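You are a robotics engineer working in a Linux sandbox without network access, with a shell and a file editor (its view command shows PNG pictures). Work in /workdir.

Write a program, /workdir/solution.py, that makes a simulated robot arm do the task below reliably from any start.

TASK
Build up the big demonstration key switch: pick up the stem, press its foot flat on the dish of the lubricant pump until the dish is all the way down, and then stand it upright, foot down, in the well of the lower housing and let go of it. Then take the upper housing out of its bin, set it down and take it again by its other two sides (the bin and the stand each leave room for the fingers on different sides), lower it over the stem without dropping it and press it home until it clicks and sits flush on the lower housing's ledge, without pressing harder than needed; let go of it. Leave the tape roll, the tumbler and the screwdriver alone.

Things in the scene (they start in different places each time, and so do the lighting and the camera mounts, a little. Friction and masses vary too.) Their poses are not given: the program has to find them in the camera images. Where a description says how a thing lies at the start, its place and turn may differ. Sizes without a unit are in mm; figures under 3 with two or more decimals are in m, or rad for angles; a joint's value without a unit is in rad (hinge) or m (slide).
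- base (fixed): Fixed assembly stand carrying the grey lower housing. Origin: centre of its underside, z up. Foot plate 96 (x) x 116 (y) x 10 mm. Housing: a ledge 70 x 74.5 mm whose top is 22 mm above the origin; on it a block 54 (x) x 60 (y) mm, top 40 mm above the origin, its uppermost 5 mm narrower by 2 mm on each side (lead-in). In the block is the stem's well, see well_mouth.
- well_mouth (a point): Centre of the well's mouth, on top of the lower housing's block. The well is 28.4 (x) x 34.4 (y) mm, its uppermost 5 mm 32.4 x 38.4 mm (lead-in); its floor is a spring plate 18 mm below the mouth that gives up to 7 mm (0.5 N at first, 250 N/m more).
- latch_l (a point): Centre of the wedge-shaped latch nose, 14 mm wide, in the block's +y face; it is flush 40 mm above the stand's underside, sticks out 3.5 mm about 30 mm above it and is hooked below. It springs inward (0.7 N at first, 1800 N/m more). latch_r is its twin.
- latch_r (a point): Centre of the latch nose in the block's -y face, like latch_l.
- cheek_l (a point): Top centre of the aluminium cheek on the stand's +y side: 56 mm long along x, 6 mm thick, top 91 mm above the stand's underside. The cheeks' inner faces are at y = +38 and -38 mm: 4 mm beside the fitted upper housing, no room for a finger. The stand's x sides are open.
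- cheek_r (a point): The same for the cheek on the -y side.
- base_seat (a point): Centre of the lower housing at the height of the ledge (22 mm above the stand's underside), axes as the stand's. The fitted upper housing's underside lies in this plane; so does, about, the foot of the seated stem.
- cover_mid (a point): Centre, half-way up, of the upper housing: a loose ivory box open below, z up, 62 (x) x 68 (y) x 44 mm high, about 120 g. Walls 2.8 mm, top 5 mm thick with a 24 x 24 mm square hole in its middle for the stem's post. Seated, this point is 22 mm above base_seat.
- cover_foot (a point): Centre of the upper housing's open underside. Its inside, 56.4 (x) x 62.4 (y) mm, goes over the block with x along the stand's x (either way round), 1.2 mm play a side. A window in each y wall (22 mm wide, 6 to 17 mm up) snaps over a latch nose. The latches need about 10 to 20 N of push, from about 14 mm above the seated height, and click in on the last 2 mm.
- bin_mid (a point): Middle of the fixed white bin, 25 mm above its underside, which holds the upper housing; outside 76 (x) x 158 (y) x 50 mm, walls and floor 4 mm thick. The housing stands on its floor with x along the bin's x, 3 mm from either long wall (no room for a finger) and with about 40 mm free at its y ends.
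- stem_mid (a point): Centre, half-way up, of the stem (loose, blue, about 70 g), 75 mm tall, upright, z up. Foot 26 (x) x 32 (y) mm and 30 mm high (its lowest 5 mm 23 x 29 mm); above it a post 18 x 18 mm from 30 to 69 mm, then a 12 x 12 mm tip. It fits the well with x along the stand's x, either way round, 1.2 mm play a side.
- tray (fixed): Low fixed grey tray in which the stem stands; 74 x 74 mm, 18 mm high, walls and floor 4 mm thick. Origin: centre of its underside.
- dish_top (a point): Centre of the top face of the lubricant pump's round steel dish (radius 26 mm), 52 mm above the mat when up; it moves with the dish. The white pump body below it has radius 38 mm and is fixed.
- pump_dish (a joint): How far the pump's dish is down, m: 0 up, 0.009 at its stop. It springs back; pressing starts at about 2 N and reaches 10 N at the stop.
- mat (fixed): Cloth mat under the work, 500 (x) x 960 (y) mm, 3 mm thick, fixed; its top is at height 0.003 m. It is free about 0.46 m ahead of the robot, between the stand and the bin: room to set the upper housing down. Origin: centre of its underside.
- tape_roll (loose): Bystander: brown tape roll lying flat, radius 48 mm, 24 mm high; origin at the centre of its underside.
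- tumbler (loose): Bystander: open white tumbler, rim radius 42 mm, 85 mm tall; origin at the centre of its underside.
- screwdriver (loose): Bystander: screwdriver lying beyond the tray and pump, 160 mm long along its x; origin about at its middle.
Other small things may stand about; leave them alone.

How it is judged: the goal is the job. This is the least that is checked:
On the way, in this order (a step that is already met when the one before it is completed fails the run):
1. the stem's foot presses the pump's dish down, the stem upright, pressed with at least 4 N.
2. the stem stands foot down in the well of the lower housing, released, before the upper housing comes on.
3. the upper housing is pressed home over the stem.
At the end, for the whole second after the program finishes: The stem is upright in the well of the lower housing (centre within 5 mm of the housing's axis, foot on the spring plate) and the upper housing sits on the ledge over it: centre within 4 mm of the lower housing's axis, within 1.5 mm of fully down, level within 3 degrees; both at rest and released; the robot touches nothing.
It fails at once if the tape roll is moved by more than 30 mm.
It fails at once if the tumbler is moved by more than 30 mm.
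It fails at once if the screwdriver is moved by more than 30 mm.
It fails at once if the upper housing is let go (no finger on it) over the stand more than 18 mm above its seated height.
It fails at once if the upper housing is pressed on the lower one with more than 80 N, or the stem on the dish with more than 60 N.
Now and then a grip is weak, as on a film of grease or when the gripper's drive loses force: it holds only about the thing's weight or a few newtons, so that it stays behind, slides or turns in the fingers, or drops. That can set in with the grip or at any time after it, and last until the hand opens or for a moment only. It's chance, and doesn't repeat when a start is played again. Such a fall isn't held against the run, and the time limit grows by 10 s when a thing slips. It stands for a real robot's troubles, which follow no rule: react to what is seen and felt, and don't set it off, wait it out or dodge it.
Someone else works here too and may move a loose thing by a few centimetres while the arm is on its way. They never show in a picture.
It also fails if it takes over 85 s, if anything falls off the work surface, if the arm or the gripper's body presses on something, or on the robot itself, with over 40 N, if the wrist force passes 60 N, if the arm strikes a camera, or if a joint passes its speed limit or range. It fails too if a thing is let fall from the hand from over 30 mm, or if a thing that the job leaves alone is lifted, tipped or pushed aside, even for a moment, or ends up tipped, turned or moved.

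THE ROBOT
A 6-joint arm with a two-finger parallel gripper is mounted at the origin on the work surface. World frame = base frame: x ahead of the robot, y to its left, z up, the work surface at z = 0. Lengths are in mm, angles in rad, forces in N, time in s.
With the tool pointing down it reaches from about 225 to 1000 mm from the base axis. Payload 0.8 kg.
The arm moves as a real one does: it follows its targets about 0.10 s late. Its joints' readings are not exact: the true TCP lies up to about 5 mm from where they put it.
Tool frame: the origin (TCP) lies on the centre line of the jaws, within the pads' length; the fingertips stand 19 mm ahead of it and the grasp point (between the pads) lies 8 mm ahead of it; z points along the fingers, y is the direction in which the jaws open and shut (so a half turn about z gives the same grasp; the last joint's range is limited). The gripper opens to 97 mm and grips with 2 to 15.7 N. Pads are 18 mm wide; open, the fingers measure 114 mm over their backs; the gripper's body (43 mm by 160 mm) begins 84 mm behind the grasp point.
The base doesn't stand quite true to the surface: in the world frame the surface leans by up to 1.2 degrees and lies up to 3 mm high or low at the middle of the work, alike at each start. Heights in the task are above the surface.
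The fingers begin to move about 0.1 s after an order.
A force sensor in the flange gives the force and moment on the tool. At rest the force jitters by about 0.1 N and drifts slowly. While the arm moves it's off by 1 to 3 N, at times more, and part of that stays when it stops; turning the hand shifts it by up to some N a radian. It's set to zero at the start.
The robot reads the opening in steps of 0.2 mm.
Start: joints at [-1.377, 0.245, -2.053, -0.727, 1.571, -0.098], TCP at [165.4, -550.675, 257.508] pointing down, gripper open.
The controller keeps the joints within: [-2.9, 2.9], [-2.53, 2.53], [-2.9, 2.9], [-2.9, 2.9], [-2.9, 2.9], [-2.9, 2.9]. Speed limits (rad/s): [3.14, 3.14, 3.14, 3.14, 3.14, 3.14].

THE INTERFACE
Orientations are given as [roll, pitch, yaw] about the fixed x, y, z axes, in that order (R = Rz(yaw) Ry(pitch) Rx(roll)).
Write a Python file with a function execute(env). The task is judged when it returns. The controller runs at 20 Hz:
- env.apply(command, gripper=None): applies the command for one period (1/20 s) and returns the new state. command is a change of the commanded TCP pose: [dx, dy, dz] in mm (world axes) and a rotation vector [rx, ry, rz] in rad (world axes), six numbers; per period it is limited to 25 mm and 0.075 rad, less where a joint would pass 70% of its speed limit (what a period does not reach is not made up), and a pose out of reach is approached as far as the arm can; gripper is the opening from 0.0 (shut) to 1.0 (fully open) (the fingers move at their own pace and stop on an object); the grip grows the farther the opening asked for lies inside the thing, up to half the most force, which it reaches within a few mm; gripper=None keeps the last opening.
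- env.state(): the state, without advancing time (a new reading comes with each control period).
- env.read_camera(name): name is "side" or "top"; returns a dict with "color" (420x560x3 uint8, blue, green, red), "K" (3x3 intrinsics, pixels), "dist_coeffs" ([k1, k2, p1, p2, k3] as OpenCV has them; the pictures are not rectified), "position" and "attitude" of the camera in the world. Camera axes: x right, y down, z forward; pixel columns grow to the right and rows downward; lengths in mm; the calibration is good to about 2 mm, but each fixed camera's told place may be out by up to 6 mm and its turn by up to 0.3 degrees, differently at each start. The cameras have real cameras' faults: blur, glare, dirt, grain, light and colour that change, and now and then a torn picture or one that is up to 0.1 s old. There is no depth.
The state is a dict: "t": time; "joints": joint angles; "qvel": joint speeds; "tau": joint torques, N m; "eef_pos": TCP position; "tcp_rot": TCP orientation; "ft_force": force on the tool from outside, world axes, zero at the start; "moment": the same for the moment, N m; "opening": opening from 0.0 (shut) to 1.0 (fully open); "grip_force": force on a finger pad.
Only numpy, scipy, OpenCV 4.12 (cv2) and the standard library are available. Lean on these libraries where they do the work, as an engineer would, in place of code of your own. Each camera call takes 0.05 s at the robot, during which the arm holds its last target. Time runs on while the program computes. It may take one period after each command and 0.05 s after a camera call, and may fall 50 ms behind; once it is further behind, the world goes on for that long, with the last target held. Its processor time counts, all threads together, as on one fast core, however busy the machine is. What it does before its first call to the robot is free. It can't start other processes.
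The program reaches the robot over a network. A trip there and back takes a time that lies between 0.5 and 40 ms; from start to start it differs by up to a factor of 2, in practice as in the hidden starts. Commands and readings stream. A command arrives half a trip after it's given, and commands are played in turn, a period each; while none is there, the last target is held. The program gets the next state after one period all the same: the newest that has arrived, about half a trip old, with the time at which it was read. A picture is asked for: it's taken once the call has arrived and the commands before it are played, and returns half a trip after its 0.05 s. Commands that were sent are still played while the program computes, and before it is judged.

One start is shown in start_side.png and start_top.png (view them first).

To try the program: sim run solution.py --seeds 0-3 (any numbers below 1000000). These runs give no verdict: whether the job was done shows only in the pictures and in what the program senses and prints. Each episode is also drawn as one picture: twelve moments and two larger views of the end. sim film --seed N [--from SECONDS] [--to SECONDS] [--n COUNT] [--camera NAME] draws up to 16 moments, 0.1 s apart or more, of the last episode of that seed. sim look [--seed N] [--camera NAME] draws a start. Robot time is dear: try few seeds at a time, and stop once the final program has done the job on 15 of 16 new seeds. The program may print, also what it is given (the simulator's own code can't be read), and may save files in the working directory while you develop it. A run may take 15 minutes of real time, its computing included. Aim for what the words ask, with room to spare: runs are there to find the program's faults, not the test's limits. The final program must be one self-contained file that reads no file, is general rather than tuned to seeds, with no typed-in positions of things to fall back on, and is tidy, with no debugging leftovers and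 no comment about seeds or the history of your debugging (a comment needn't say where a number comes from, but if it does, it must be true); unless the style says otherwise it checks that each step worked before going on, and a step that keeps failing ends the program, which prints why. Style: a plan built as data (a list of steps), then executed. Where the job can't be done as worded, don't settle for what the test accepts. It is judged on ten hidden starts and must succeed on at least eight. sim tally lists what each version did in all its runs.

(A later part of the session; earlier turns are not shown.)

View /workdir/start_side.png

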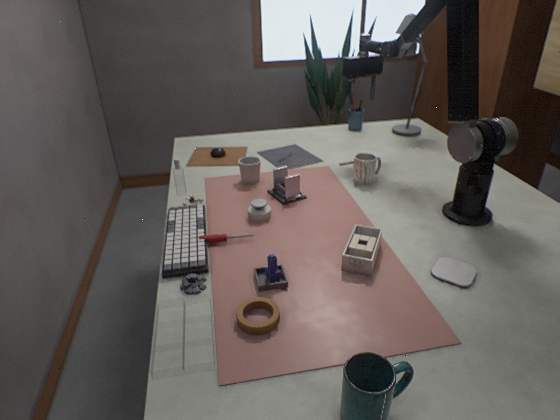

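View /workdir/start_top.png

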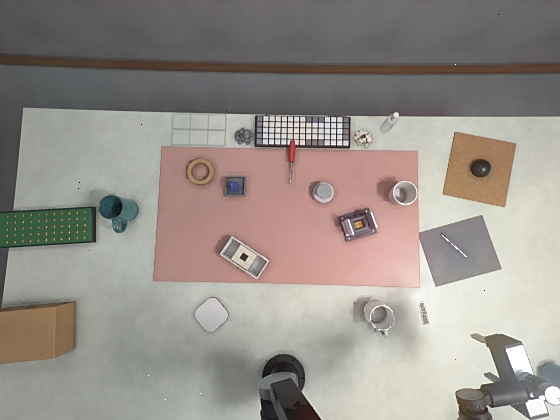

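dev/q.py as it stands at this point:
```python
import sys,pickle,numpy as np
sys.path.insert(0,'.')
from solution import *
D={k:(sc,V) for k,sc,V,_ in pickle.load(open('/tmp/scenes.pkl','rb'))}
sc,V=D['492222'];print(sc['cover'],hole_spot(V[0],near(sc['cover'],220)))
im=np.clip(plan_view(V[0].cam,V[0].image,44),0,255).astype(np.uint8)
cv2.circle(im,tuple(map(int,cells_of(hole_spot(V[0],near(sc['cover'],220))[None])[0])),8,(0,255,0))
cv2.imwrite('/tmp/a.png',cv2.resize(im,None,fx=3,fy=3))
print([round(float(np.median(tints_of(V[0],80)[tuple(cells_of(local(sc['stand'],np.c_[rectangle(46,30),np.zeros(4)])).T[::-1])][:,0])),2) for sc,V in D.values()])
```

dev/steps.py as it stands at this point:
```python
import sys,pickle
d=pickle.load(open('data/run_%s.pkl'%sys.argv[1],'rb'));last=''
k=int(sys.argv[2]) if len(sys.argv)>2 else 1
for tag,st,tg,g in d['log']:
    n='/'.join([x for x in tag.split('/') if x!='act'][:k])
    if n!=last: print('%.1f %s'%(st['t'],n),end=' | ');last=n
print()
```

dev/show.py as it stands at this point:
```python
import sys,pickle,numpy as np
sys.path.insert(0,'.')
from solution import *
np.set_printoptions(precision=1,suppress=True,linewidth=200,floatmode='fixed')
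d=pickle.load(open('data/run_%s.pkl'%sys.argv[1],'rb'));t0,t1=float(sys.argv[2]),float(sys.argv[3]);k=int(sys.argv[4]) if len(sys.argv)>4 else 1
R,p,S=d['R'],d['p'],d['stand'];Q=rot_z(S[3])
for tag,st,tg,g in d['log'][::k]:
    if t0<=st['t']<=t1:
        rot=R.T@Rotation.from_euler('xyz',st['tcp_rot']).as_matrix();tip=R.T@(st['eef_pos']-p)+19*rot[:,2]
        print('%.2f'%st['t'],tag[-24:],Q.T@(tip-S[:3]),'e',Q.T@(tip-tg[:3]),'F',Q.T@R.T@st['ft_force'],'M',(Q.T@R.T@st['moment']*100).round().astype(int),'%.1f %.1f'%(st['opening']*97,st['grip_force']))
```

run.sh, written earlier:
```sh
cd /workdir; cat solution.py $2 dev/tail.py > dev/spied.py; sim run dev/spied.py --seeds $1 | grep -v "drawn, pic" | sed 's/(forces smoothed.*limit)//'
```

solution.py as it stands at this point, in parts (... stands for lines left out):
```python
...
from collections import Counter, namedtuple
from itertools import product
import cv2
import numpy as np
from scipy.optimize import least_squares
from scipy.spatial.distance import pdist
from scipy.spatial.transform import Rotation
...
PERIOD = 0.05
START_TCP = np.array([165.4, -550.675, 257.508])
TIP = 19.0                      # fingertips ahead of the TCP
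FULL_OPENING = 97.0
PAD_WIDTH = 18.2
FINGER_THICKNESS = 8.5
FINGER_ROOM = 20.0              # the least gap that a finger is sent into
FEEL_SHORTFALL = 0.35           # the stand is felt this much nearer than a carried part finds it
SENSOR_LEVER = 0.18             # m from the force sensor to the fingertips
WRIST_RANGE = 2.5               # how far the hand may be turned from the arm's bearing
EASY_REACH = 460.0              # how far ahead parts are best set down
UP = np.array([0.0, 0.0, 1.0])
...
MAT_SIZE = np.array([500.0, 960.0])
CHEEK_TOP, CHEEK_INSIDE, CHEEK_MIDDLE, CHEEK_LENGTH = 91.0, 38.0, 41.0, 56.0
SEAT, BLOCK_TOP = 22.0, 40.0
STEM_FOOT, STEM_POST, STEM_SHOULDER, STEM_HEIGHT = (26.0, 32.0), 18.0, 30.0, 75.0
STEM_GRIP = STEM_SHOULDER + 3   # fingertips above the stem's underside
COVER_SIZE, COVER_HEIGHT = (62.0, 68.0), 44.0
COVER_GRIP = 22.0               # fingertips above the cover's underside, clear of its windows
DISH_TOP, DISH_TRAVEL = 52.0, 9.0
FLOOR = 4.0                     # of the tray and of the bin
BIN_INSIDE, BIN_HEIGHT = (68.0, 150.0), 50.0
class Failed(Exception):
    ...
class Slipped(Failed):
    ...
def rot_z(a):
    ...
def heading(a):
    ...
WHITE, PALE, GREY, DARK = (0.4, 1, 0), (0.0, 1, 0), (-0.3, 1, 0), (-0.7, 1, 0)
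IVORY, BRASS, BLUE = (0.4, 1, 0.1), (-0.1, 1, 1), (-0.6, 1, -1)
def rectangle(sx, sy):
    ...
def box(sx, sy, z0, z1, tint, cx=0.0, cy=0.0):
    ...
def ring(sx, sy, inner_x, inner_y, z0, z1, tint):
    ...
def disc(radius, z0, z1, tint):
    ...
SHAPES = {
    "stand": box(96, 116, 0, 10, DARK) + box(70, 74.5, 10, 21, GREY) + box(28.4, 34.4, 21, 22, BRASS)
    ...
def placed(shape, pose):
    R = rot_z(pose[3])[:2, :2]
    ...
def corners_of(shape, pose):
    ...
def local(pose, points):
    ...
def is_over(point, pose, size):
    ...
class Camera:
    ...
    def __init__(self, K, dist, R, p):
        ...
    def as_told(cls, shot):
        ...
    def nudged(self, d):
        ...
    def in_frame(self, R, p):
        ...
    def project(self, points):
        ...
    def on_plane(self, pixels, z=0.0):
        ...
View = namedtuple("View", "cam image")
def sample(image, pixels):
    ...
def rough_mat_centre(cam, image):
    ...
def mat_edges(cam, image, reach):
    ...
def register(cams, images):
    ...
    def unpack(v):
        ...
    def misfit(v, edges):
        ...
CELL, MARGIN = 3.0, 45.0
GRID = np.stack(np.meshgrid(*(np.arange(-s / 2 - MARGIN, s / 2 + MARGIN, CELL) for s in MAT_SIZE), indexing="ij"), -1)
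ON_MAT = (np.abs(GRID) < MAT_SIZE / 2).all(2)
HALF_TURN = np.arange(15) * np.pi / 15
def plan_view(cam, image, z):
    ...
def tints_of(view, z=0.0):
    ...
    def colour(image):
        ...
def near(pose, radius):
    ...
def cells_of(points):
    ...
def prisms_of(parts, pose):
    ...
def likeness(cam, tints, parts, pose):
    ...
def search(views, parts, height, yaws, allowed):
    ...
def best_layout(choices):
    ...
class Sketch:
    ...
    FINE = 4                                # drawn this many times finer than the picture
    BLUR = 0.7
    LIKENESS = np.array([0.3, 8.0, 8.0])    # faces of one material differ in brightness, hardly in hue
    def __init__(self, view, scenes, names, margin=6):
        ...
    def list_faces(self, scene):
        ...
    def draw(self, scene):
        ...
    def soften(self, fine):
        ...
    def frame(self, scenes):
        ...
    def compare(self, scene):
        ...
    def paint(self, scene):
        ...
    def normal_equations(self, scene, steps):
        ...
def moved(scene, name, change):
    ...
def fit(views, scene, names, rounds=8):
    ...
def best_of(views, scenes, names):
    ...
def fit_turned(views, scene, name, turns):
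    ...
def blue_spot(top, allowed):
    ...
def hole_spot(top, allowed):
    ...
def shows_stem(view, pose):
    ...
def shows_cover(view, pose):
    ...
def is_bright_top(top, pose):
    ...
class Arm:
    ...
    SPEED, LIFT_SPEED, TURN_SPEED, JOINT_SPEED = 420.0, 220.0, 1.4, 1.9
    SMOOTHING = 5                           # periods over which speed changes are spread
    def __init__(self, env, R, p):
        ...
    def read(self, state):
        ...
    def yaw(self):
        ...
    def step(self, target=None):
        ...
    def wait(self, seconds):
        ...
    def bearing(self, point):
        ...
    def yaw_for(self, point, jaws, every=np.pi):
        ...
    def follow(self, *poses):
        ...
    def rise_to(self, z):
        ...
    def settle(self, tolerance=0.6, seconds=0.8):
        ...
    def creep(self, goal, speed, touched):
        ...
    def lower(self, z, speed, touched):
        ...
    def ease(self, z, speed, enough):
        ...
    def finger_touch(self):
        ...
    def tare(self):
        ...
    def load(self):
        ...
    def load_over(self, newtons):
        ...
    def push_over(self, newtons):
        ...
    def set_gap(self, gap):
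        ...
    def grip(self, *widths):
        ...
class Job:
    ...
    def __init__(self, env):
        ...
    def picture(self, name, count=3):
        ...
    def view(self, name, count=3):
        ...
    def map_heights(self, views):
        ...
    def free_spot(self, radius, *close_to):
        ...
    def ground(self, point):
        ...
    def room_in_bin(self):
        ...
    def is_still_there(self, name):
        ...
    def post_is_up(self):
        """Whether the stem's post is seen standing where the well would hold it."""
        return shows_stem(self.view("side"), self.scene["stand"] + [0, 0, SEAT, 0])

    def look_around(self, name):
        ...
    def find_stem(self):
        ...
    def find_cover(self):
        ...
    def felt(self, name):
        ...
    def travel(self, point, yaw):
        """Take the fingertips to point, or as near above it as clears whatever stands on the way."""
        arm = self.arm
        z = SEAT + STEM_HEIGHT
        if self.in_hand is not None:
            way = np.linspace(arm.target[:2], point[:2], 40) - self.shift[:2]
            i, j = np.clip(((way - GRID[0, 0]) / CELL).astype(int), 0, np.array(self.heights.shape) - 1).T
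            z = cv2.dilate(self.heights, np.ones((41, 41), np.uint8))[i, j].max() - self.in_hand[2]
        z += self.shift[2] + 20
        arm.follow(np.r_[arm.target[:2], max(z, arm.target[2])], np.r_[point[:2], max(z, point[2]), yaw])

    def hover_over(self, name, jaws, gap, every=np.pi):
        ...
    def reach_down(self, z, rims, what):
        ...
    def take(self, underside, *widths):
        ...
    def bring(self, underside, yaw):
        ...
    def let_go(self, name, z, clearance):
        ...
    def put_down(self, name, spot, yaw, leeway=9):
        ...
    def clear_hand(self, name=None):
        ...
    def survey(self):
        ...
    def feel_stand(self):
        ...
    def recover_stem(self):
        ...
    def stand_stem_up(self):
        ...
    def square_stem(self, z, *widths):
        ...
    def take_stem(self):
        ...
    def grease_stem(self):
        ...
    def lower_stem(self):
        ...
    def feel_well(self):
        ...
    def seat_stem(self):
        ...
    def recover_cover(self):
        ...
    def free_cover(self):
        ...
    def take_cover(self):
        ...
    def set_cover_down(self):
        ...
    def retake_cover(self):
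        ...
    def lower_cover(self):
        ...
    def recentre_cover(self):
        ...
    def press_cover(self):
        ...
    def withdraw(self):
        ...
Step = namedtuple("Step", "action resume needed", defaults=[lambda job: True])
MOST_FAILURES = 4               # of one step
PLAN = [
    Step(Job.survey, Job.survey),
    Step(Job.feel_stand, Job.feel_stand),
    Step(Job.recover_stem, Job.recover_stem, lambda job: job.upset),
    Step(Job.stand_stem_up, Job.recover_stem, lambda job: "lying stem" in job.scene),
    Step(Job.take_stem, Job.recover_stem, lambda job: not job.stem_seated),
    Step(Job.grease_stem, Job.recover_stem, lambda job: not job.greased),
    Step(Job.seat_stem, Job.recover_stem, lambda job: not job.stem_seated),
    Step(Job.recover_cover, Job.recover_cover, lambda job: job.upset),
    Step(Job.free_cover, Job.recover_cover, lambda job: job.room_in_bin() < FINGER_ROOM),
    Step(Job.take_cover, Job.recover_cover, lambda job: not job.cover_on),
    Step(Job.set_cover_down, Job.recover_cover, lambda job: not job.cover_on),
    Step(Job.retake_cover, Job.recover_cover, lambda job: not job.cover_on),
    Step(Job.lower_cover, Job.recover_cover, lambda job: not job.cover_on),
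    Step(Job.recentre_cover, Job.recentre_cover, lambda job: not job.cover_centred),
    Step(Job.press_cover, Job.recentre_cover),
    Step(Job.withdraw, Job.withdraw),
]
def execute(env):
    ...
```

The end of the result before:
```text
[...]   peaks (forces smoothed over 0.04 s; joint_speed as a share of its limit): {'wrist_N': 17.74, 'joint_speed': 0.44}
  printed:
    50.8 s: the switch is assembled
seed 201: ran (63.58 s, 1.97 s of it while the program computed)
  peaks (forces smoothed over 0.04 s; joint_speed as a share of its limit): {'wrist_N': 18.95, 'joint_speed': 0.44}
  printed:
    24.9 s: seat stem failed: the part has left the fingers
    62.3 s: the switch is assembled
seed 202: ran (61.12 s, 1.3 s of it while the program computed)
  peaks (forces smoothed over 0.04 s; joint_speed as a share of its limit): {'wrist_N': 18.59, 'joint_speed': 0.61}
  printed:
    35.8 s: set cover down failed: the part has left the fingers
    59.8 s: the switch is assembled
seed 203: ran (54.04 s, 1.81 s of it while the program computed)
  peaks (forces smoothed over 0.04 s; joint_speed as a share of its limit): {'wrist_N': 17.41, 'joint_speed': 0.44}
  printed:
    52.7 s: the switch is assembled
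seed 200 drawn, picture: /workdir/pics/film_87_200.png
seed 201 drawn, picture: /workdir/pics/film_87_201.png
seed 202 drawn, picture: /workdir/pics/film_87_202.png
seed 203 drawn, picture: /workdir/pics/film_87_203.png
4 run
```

```bash
cd /workdir && sim run solution.py --seeds 204-207 | sed 's/(forces smoothed.*limit)//' | grep -v drawn
```

View /workdir/pics/film_87_202.png

```text
seed 204: ran (53.18 s, 1.44 s of it while the program computed)
  peaks : {'wrist_N': 18.69, 'joint_speed': 0.44}
  printed:
    51.9 s: the switch is assembled
seed 205: ran (55.48 s, 1.72 s of it while the program computed)
  peaks : {'wrist_N': 15.69, 'joint_speed': 0.58}
  printed:
    29.7 s: seat stem failed: the stem is not seen upright in the well
    53.7 s: withdraw failed: the stem's post is not seen standing out of the cover
    53.9 s: withdraw failed: the stem's post is not seen standing out of the cover
    54.0 s: withdraw failed: the stem's post is not seen standing out of the cover
    54.2 s: withdraw failed: the stem's post is not seen standing out of the cover
    giving up: withdraw keeps failing
seed 206: ran (52.56 s, 1.35 s of it while the program computed)
  peaks : {'wrist_N': 18.58, 'joint_speed': 0.61}
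  printed:
    51.3 s: the switch is assembled
seed 207: ran (56.53 s, 1.94 s of it while the program computed)
  peaks : {'wrist_N': 18.7, 'joint_speed': 0.57}
  printed:
    30.8 s: seat stem failed: the stem is not seen upright in the well
    54.8 s: withdraw failed: the stem's post is not seen standing out of the cover
    54.9 s: withdraw failed: the stem's post is not seen standing out of the cover
    55.1 s: withdraw failed: the stem's post is not seen standing out of the cover
    55.2 s: withdraw failed: the stem's post is not seen standing out of the cover
    giving up: withdraw keeps failing
4 run
```

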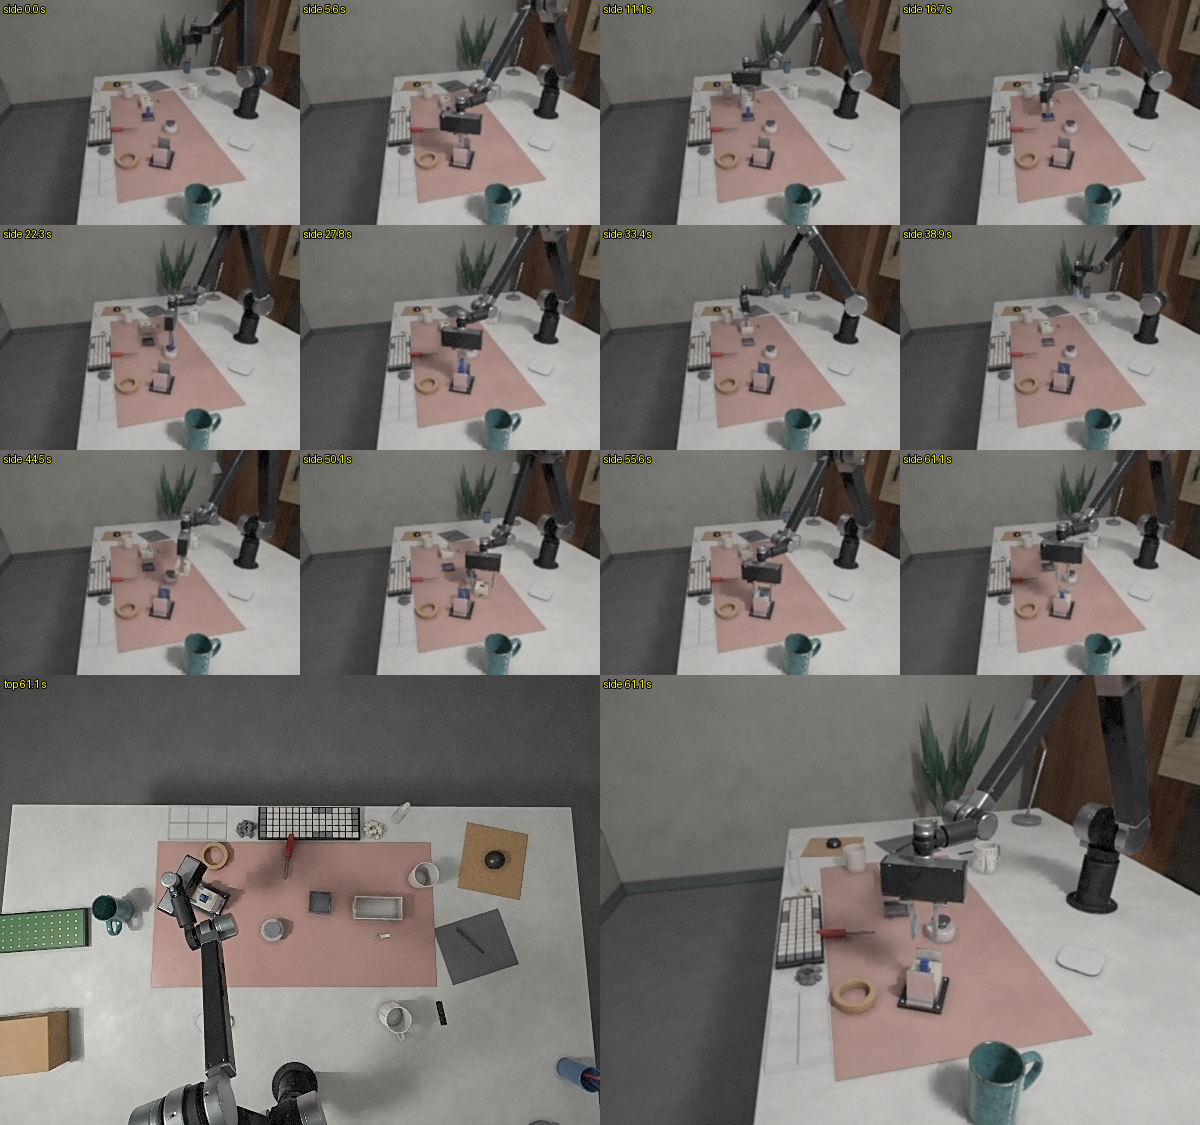

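```bash
cd /workdir && python3 -c "
import cv2,numpy as np,glob
ims=[cv2.imread(sorted(glob.glob('pics/film_*_%d.png'%s))[-1])[675:] for s in(205,207)]
cv2.imwrite('/tmp/a.png',cv2.resize(np.vstack(ims),None,fx=1.5,fy=1.5,interpolation=cv2.INTER_CUBIC))"
```

View /tmp/a.png

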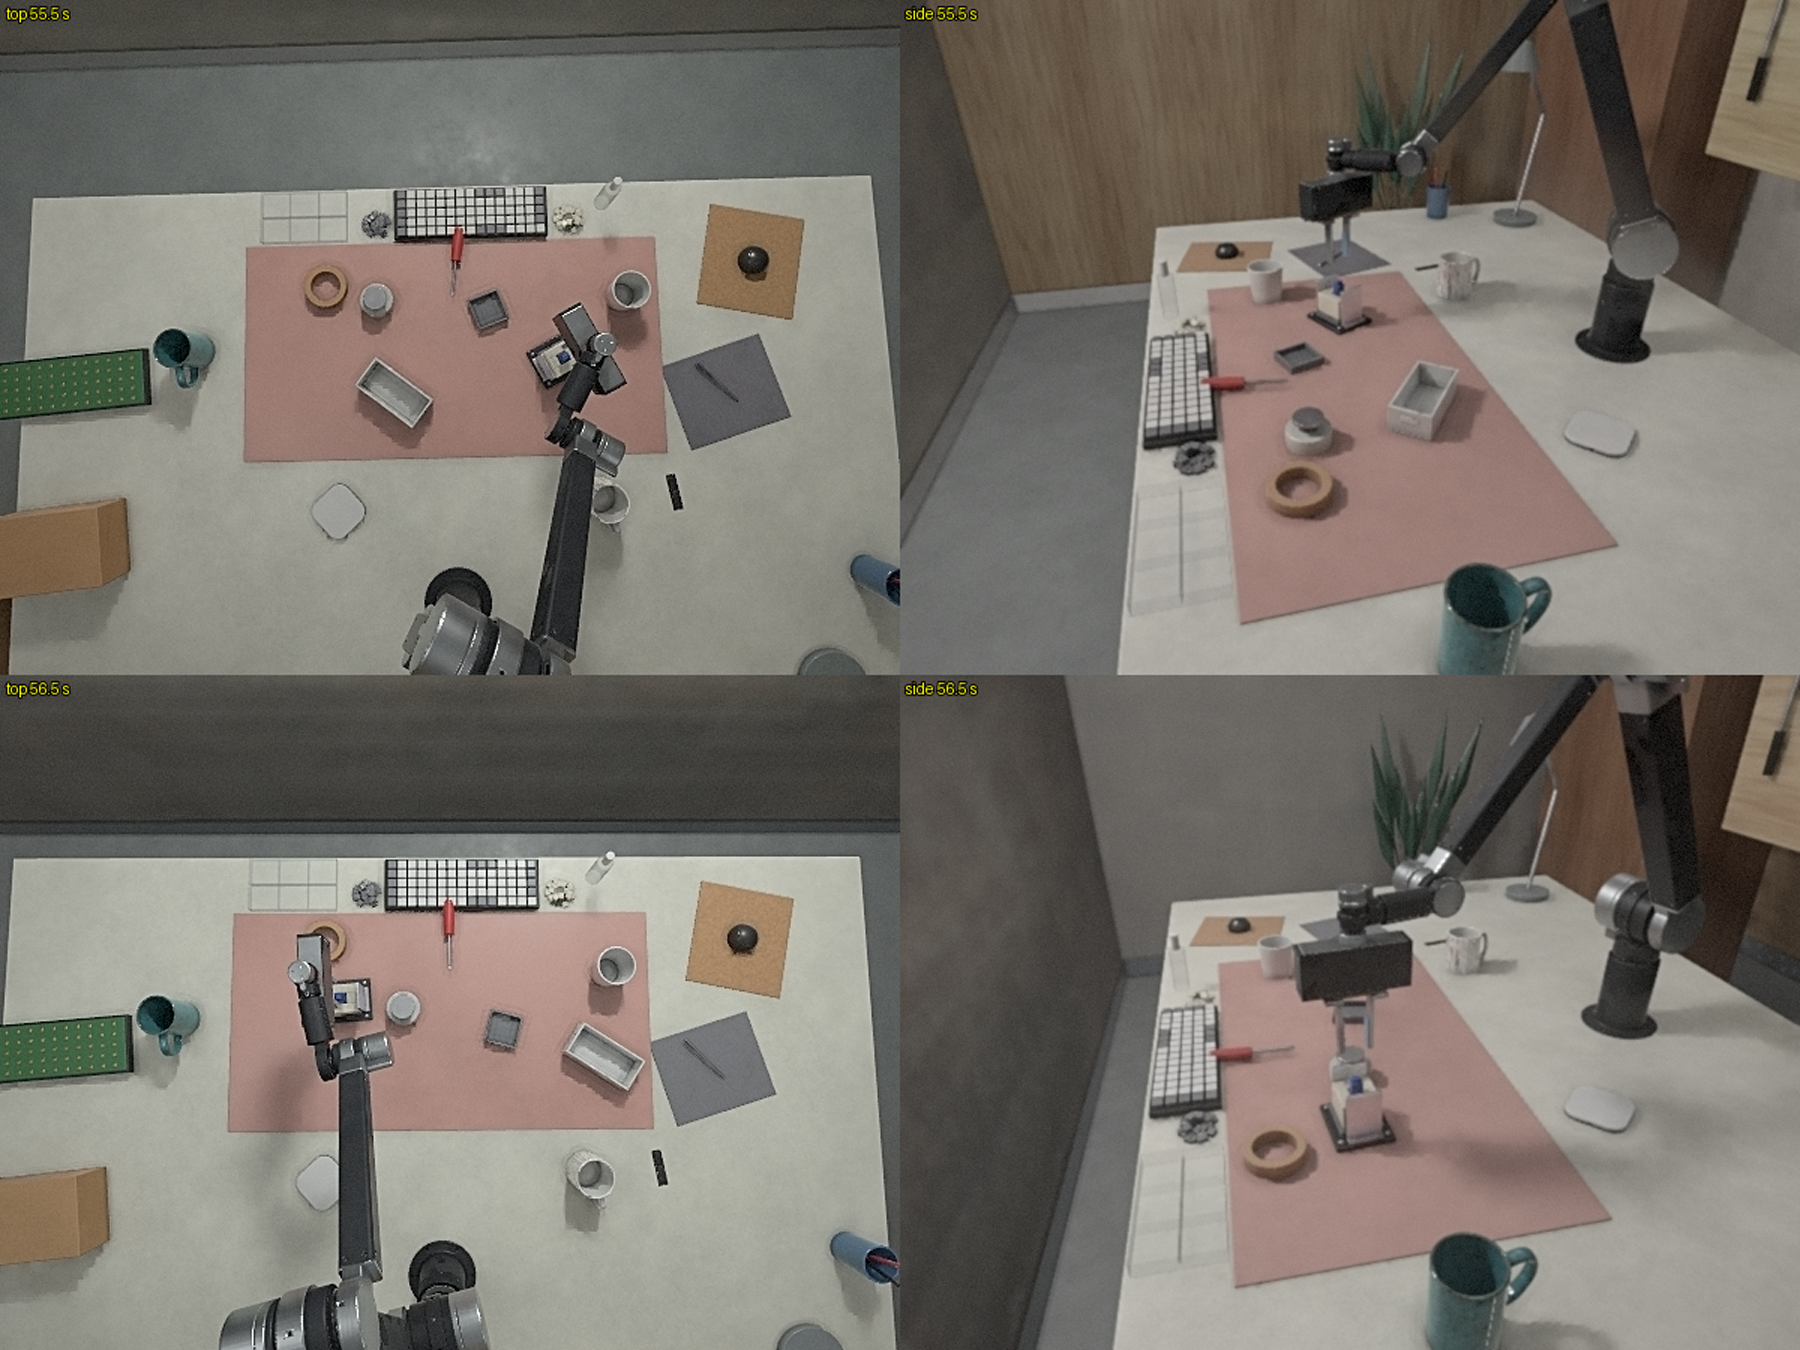

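```bash
cd /workdir && cat > dev/injS.py <<'E'

del PLAN[7:]
MOST_FAILURES=1
E
sh dev/run.sh 205,207 dev/injS.py | tee /tmp/o; cat > dev/q.py <<'E'
import sys,pickle,numpy as np
sys.path.insert(0,'.')
from solution import *
out=[]
for k in sys.argv[1:]:
    d=pickle.load(open('data/run_%s.pkl'%k,'rb'));cam=Camera(**d['cams']['side']);im=np.median([r['color'] for t,n,r in d['pics'][-3:]],0).astype(np.float32)
    pose=d['scene']['stand']+[0,0,22,0];px=cam.project(local(pose,[[[0,0,z] for z in(60,63,66,69,72)]]))
    b,g,_=sample(cv2.GaussianBlur(im,(0,0),.7)+10,px)[0].T;print(k,((b-g)/b).round(2),b,g,d['shift'])
    u=px[0,3].round().astype(int);a=cv2.resize(im[u[1]-25:u[1]+35,u[0]-30:u[0]+30].astype(np.uint8),None,fx=8,fy=8,interpolation=cv2.INTER_NEAREST)
    for q in px[0]: cv2.circle(a,tuple(map(int,(q-u+[30.5,25.5])*8)),2,(0,255,0))
    out.append(a)
cv2.imwrite('/tmp/a.png',np.hstack(out))
E
python3 dev/q.py $(grep -oE "log [0-9]+" /tmp/o | cut -c5-)
```

View /tmp/a.png

```text
seed 205: ran (28.82 s, 1.14 s of it while the program computed)
  peaks : {'wrist_N': 16.11, 'joint_speed': 0.44}
  printed:
    27.5 s: seat stem failed: the stem caught 16.3 mm above its seat
    giving up: seat stem keeps failing
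    log 485033 shift [ 2.  -3.3  5.2]
seed 207: ran (31.34 s, 0.86 s of it while the program computed)
  peaks : {'wrist_N': 19.13, 'joint_speed': 0.44}
  printed:
    30.0 s: seat stem failed: the stem is not seen upright in the well
    giving up: seat stem keeps failing
    log 486779 shift [ 5.2 -0.5  3.8]
2 run
485033 [-0.01 -0.01 -0.01 -0.01 -0.01] [158.6054  159.25053 159.5933  159.4106  159.9343 ] [159.83646 160.39291 160.83595 160.74065 161.41518] [ 1.95909625 -3.26364617  5.18392411]
486779 [0.04 0.07 0.1  0.11 0.1 ] [ 94.77771  97.91706 101.58235 106.51558 106.39087] [90.784134 91.00277  91.185936 94.58357  95.60486 ] [ 5.22029203 -0.45326227  3.79879072]
```

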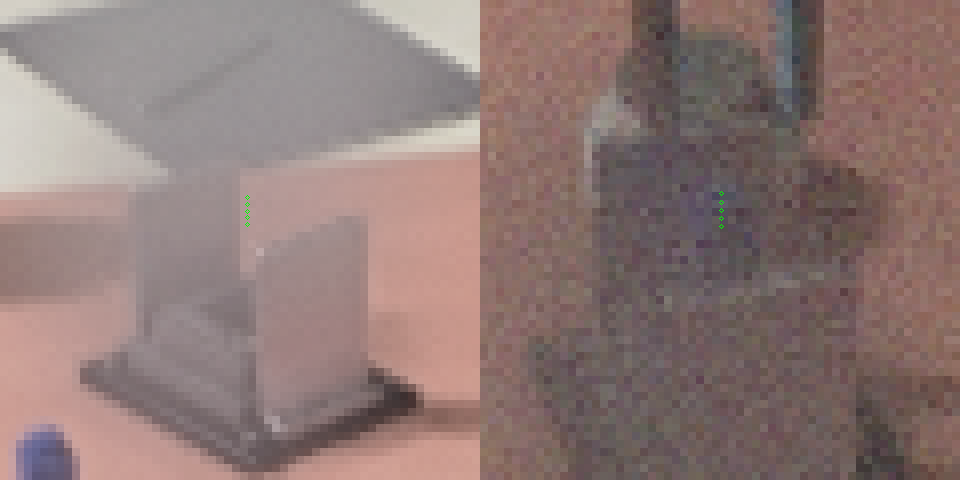

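```bash
cd /workdir && python3 dev/steps.py 485033 2; python3 dev/show.py 485033 23.6 27.6 2 | cut -c1-140; sim film --seed 205 --from 24 --to 28.5 --n 8 --camera side
```

```text
1.5 feel_stand/travel | 2.9 feel_stand/rise_to | 3.3 feel_stand/creep | 4.0 feel_stand/follow | 4.3 feel_stand/set_gap | 5.0 feel_stand/follow | 5.3 feel_stand/tare | 5.5 feel_stand/set_gap | 5.9 feel_stand/wait | 6.2 feel_stand/follow | 6.5 feel_stand/set_gap | 6.9 feel_stand/lower | 7.9 take_stem/hover_over | 8.9 take_stem/reach_down | 11.5 take_stem/square_stem | 14.6 grease_stem/bring | 17.1 grease_stem/ease | 19.1 grease_stem/wait | 19.4 grease_stem/ease | 20.4 grease_stem/let_go | 20.6 grease_stem/follow | 20.9 grease_stem/square_stem | 23.8 seat_stem/lower_stem | 
23.67 e_stem/take/grip/set_gap [314.4 300.7  84.4] e [-1.1  0.1 -0.6] F [-0.5 -0.0 -0.0] M [ 0 -1  0] 18.0 7.9
23.77 em/square_stem/take/grip [314.4 300.7  84.4] e [-1.2  0.1 -0.6] F [-0.4 -0.1 -0.1] M [ 0 -1  0] 18.0 7.9
23.87 stem/bring/travel/follow [313.9 300.8  84.4] e [-1.7  0.2 -7.1] F [ 0.1 -0.3 -0.8] M [ 0 -2  0] 18.0 7.8
23.97 stem/bring/travel/follow [312.4 301.4  89.4] e [ -3.2   0.8 -17.0] F [-1.1 -0.5 -1.8] M [-1  0 -2] 18.0 7.8
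24.07 stem/bring/travel/follow [313.0 301.4 105.7] e [ -2.5   0.7 -22.2] F [ 1.8  0.2 -1.6] M [-1 -1 -1] 18.0 7.8
24.17 stem/bring/travel/follow [314.4 301.2 127.6] e [ -1.2   0.6 -15.3] F [ 0.1 -0.9  1.1] M [-1 -1 -1] 18.0 7.9
24.27 stem/bring/travel/follow [314.6 301.1 144.0] e [ 8.0  9.1 -5.4] F [-0.5 -0.6 -0.1] M [ 8 -3 -1] 18.0 4.8
24.37 stem/bring/travel/follow [308.7 292.0 153.0] e [23.2 20.1  3.6] F [1.6 0.4 0.7] M [  7 -13  -1] 18.0 4.1
24.47 stem/bring/travel/follow [287.0 271.3 152.9] e [31.5 28.0  3.5] F [ 0.4  1.2 -0.1] M [ 4 -5  0] 18.0 7.8
24.57 stem/bring/travel/follow [257.1 243.0 151.9] e [31.7 28.4  2.6] F [-0.7 -0.9 -0.7] M [ 0 -1 -1] 18.0 7.8
24.67 stem/bring/travel/follow [226.9 213.6 152.0] e [31.5 27.7  2.7] F [1.2 0.9 0.2] M [ 1 -3 -1] 18.0 7.8
24.77 stem/bring/travel/follow [196.8 184.4 152.2] e [31.5 27.1  2.8] F [ 0.1 -0.8 -0.6] M [ 1 -3 -1] 18.0 7.8
24.87 stem/bring/travel/follow [166.8 155.4 152.2] e [31.5 26.8  2.8] F [-0.2  0.2  0.8] M [ 0 -1 -1] 18.0 7.8
24.97 stem/bring/travel/follow [136.8 126.4 152.2] e [31.6 26.4  2.8] F [-0.2 -0.1 -1.4] M [ 0 -3 -2] 18.0 7.8
25.07 stem/bring/travel/follow [106.7  97.5 152.2] e [31.6 26.2  2.8] F [ 1.4  1.0 -0.6] M [ 0 -2  1] 18.0 7.8
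25.17 stem/bring/travel/follow [ 76.7  68.5 152.2] e [31.6 25.9  2.8] F [ 1.3  0.7 -1.0] M [ 0 -2 -1] 18.0 7.8
25.27 stem/bring/travel/follow [ 46.6  39.7 152.2] e [28.6 22.8  2.8] F [0.9 1.0 0.3] M [-2  0  0] 18.0 7.8
25.37 stem/bring/travel/follow [ 20.6  16.0 152.4] e [17.6 13.5  3.0] F [-1.0 -0.8 -1.1] M [-7  5  1] 18.0 7.8
25.47 em/lower_stem/bring/tare [  5.3   3.4 152.5] e [5.3 3.7 3.1] F [-0.8 -0.8 -0.5] M [-7  6 -2] 18.0 7.8
25.57 em/lower_stem/bring/tare [  1.4   0.3 152.5] e [1.4 0.7 3.2] F [ 0.3  0.6 -0.4] M [0 0 0] 18.0 7.8
25.67 r_stem/bring/lower/creep [  1.3   0.2 152.5] e [1.3 0.6 6.5] F [ 0.7  0.6 -1.0] M [ 2  0 -1] 18.0 7.8
25.77 r_stem/bring/lower/creep [  2.5  -1.5 150.4] e [ 2.5 -1.2 11.1] F [-0.1 -0.0  0.1] M [ 1 -2  0] 18.0 7.9
25.87 r_stem/bring/lower/creep [  2.6  -2.2 142.9] e [ 2.6 -1.8 10.2] F [0.5 0.0 0.1] M [ 0 -3 -2] 18.0 7.9
25.97 r_stem/bring/lower/creep [  1.3  -1.3 133.7] e [ 1.3 -1.0  7.8] F [ 1.5  0.6 -0.1] M [ 2 -3  0] 18.0 7.8
26.07 r_stem/bring/lower/creep [  0.6  -0.9 125.8] e [ 0.6 -0.5  6.6] F [1.4 1.6 0.3] M [ 1 -3 -2] 18.0 7.8
26.17 r_stem/bring/lower/creep [  0.2  -0.8 118.7] e [ 0.2 -0.4  6.2] F [-0.3 -0.7  0.8] M [ 0 -2 -2] 18.0 7.8
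26.27 r_stem/bring/lower/creep [  0.1  -0.7 111.8] e [ 0.1 -0.3  6.0] F [0.4 0.3 0.4] M [ 2 -3  0] 18.0 7.8
26.37 r_stem/bring/lower/creep [ -0.0  -0.6 105.0] e [-0.0 -0.2  5.9] F [ 0.3 -0.0  0.3] M [ 1 -2 -1] 18.0 7.8
26.47 r_stem/bring/lower/creep [-0.1 -0.6 98.3] e [-0.1 -0.2  5.9] F [-0.2  0.3 -0.1] M [ 0 -3 -1] 18.0 7.8
26.57 r_stem/bring/lower/creep [-0.1 -0.5 91.6] e [-0.1 -0.2  5.8] F [-0.5  0.6  0.2] M [ 2 -3  0] 18.0 7.8
26.67 r_stem/bring/lower/creep [-0.2 -0.5 84.9] e [-0.2 -0.1  2.5] F [-0.0 -1.1 -0.4] M [ 0 -2 -1] 18.0 7.8
26.77 m/lower_stem/lower/creep [-0.5  0.0 81.3] e [-0.5  0.4 -0.1] F [0.2 0.8 0.3] M [ 3 -3  1] 18.0 7.9
26.87 m/lower_stem/lower/creep [-0.1 -0.6 81.2] e [-0.1 -0.2  1.4] F [-0.0  0.1  0.0] M [ 1 -2  0] 18.0 7.9
26.97 m/lower_stem/lower/creep [ 0.1 -0.9 80.1] e [ 0.1 -0.5  2.1] F [0.0 0.5 0.2] M [ 1 -3  0] 18.0 7.8
27.07 m/lower_stem/lower/creep [ 0.0 -0.7 78.1] e [ 0.0 -0.3  1.9] F [0.3 0.3 0.5] M [ 2 -3  1] 18.0 7.8
27.17 m/lower_stem/lower/creep [-0.2 -0.4 76.0] e [-0.2 -0.1  1.6] F [-0.2  0.2  0.2] M [ 1 -2  0] 18.0 7.8
27.27 m/lower_stem/lower/creep [-0.1 -0.4 74.2] e [-0.1 -0.1  1.5] F [0.8 0.1 0.6] M [ 1 -3 -1] 18.0 7.8
27.37 m/lower_stem/lower/creep [-0.1 -0.5 72.5] e [-0.1 -0.1  1.5] F [ 0.8 -0.3  0.4] M [ 1 -4 -2] 18.0 7.8
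27.47 m/lower_stem/lower/creep [-0.1 -0.8 71.0] e [-0.1 -0.4  1.8] F [-1.2 -0.6  4.0] M [ 3 23  1] 18.0 7.9
picture: /workdir/pics/part_3_205.png
```

```bash
cd /workdir && python3 - <<'E'
s=open('solution.py').read()
def rep(a,b,n=1):
    global s
    assert s.count(a)==n,(a,s.count(a))
    s=s.replace(a,b)
rep('''        """Whether the stem's post is seen standing where the well would hold it."""
        return shows_stem(self.view("side"), self.scene["stand"] + [0, 0, SEAT, 0])
''','''        """Whether either camera sees the stem's post standing where the well would hold it."""
        return any(shows_stem(self.view(name), self.scene["stand"] + [0, 0, SEAT, 0]) for name in ("side", "top"))
''')
rep('''        z = SEAT + STEM_HEIGHT
        if self.in_hand is not None:''','''        z = SEAT + STEM_HEIGHT + 20
        if self.in_hand is not None:''')
rep('''            z = cv2.dilate(self.heights, np.ones((41, 41), np.uint8))[i, j].max() - self.in_hand[2]
        z += self.shift[2] + 20
''','''            hang = -self.in_hand[2]
            slide = min(hang, STEM_GRIP)    # how far the part could slip down and still be held
            z = cv2.dilate(self.heights, np.ones((41, 41), np.uint8))[i, j].max() + hang + slide
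        z += self.shift[2]
''')
open('solution.py','w').write(s)
E
sim run solution.py --seeds 205,207,300,301 | sed 's/(forces smoothed.*limit)//' | grep -v drawn
```

```text
seed 205: ran (52.69 s, 1.32 s of it while the program computed)
  peaks : {'wrist_N': 15.77, 'joint_speed': 0.58}
  printed:
    51.4 s: the switch is assembled
seed 207: ran (53.61 s, 1.02 s of it while the program computed)
  peaks : {'wrist_N': 18.69, 'joint_speed': 0.44}
  printed:
    52.3 s: the switch is assembled
seed 300: ran (52.83 s, 1.27 s of it while the program computed)
  peaks : {'wrist_N': 18.31, 'joint_speed': 0.44}
  printed:
    51.5 s: the switch is assembled
seed 301: ran (51.97 s, 1.76 s of it while the program computed)
  peaks : {'wrist_N': 17.6, 'joint_speed': 0.57}
  printed:
    50.7 s: the switch is assembled
4 run
```

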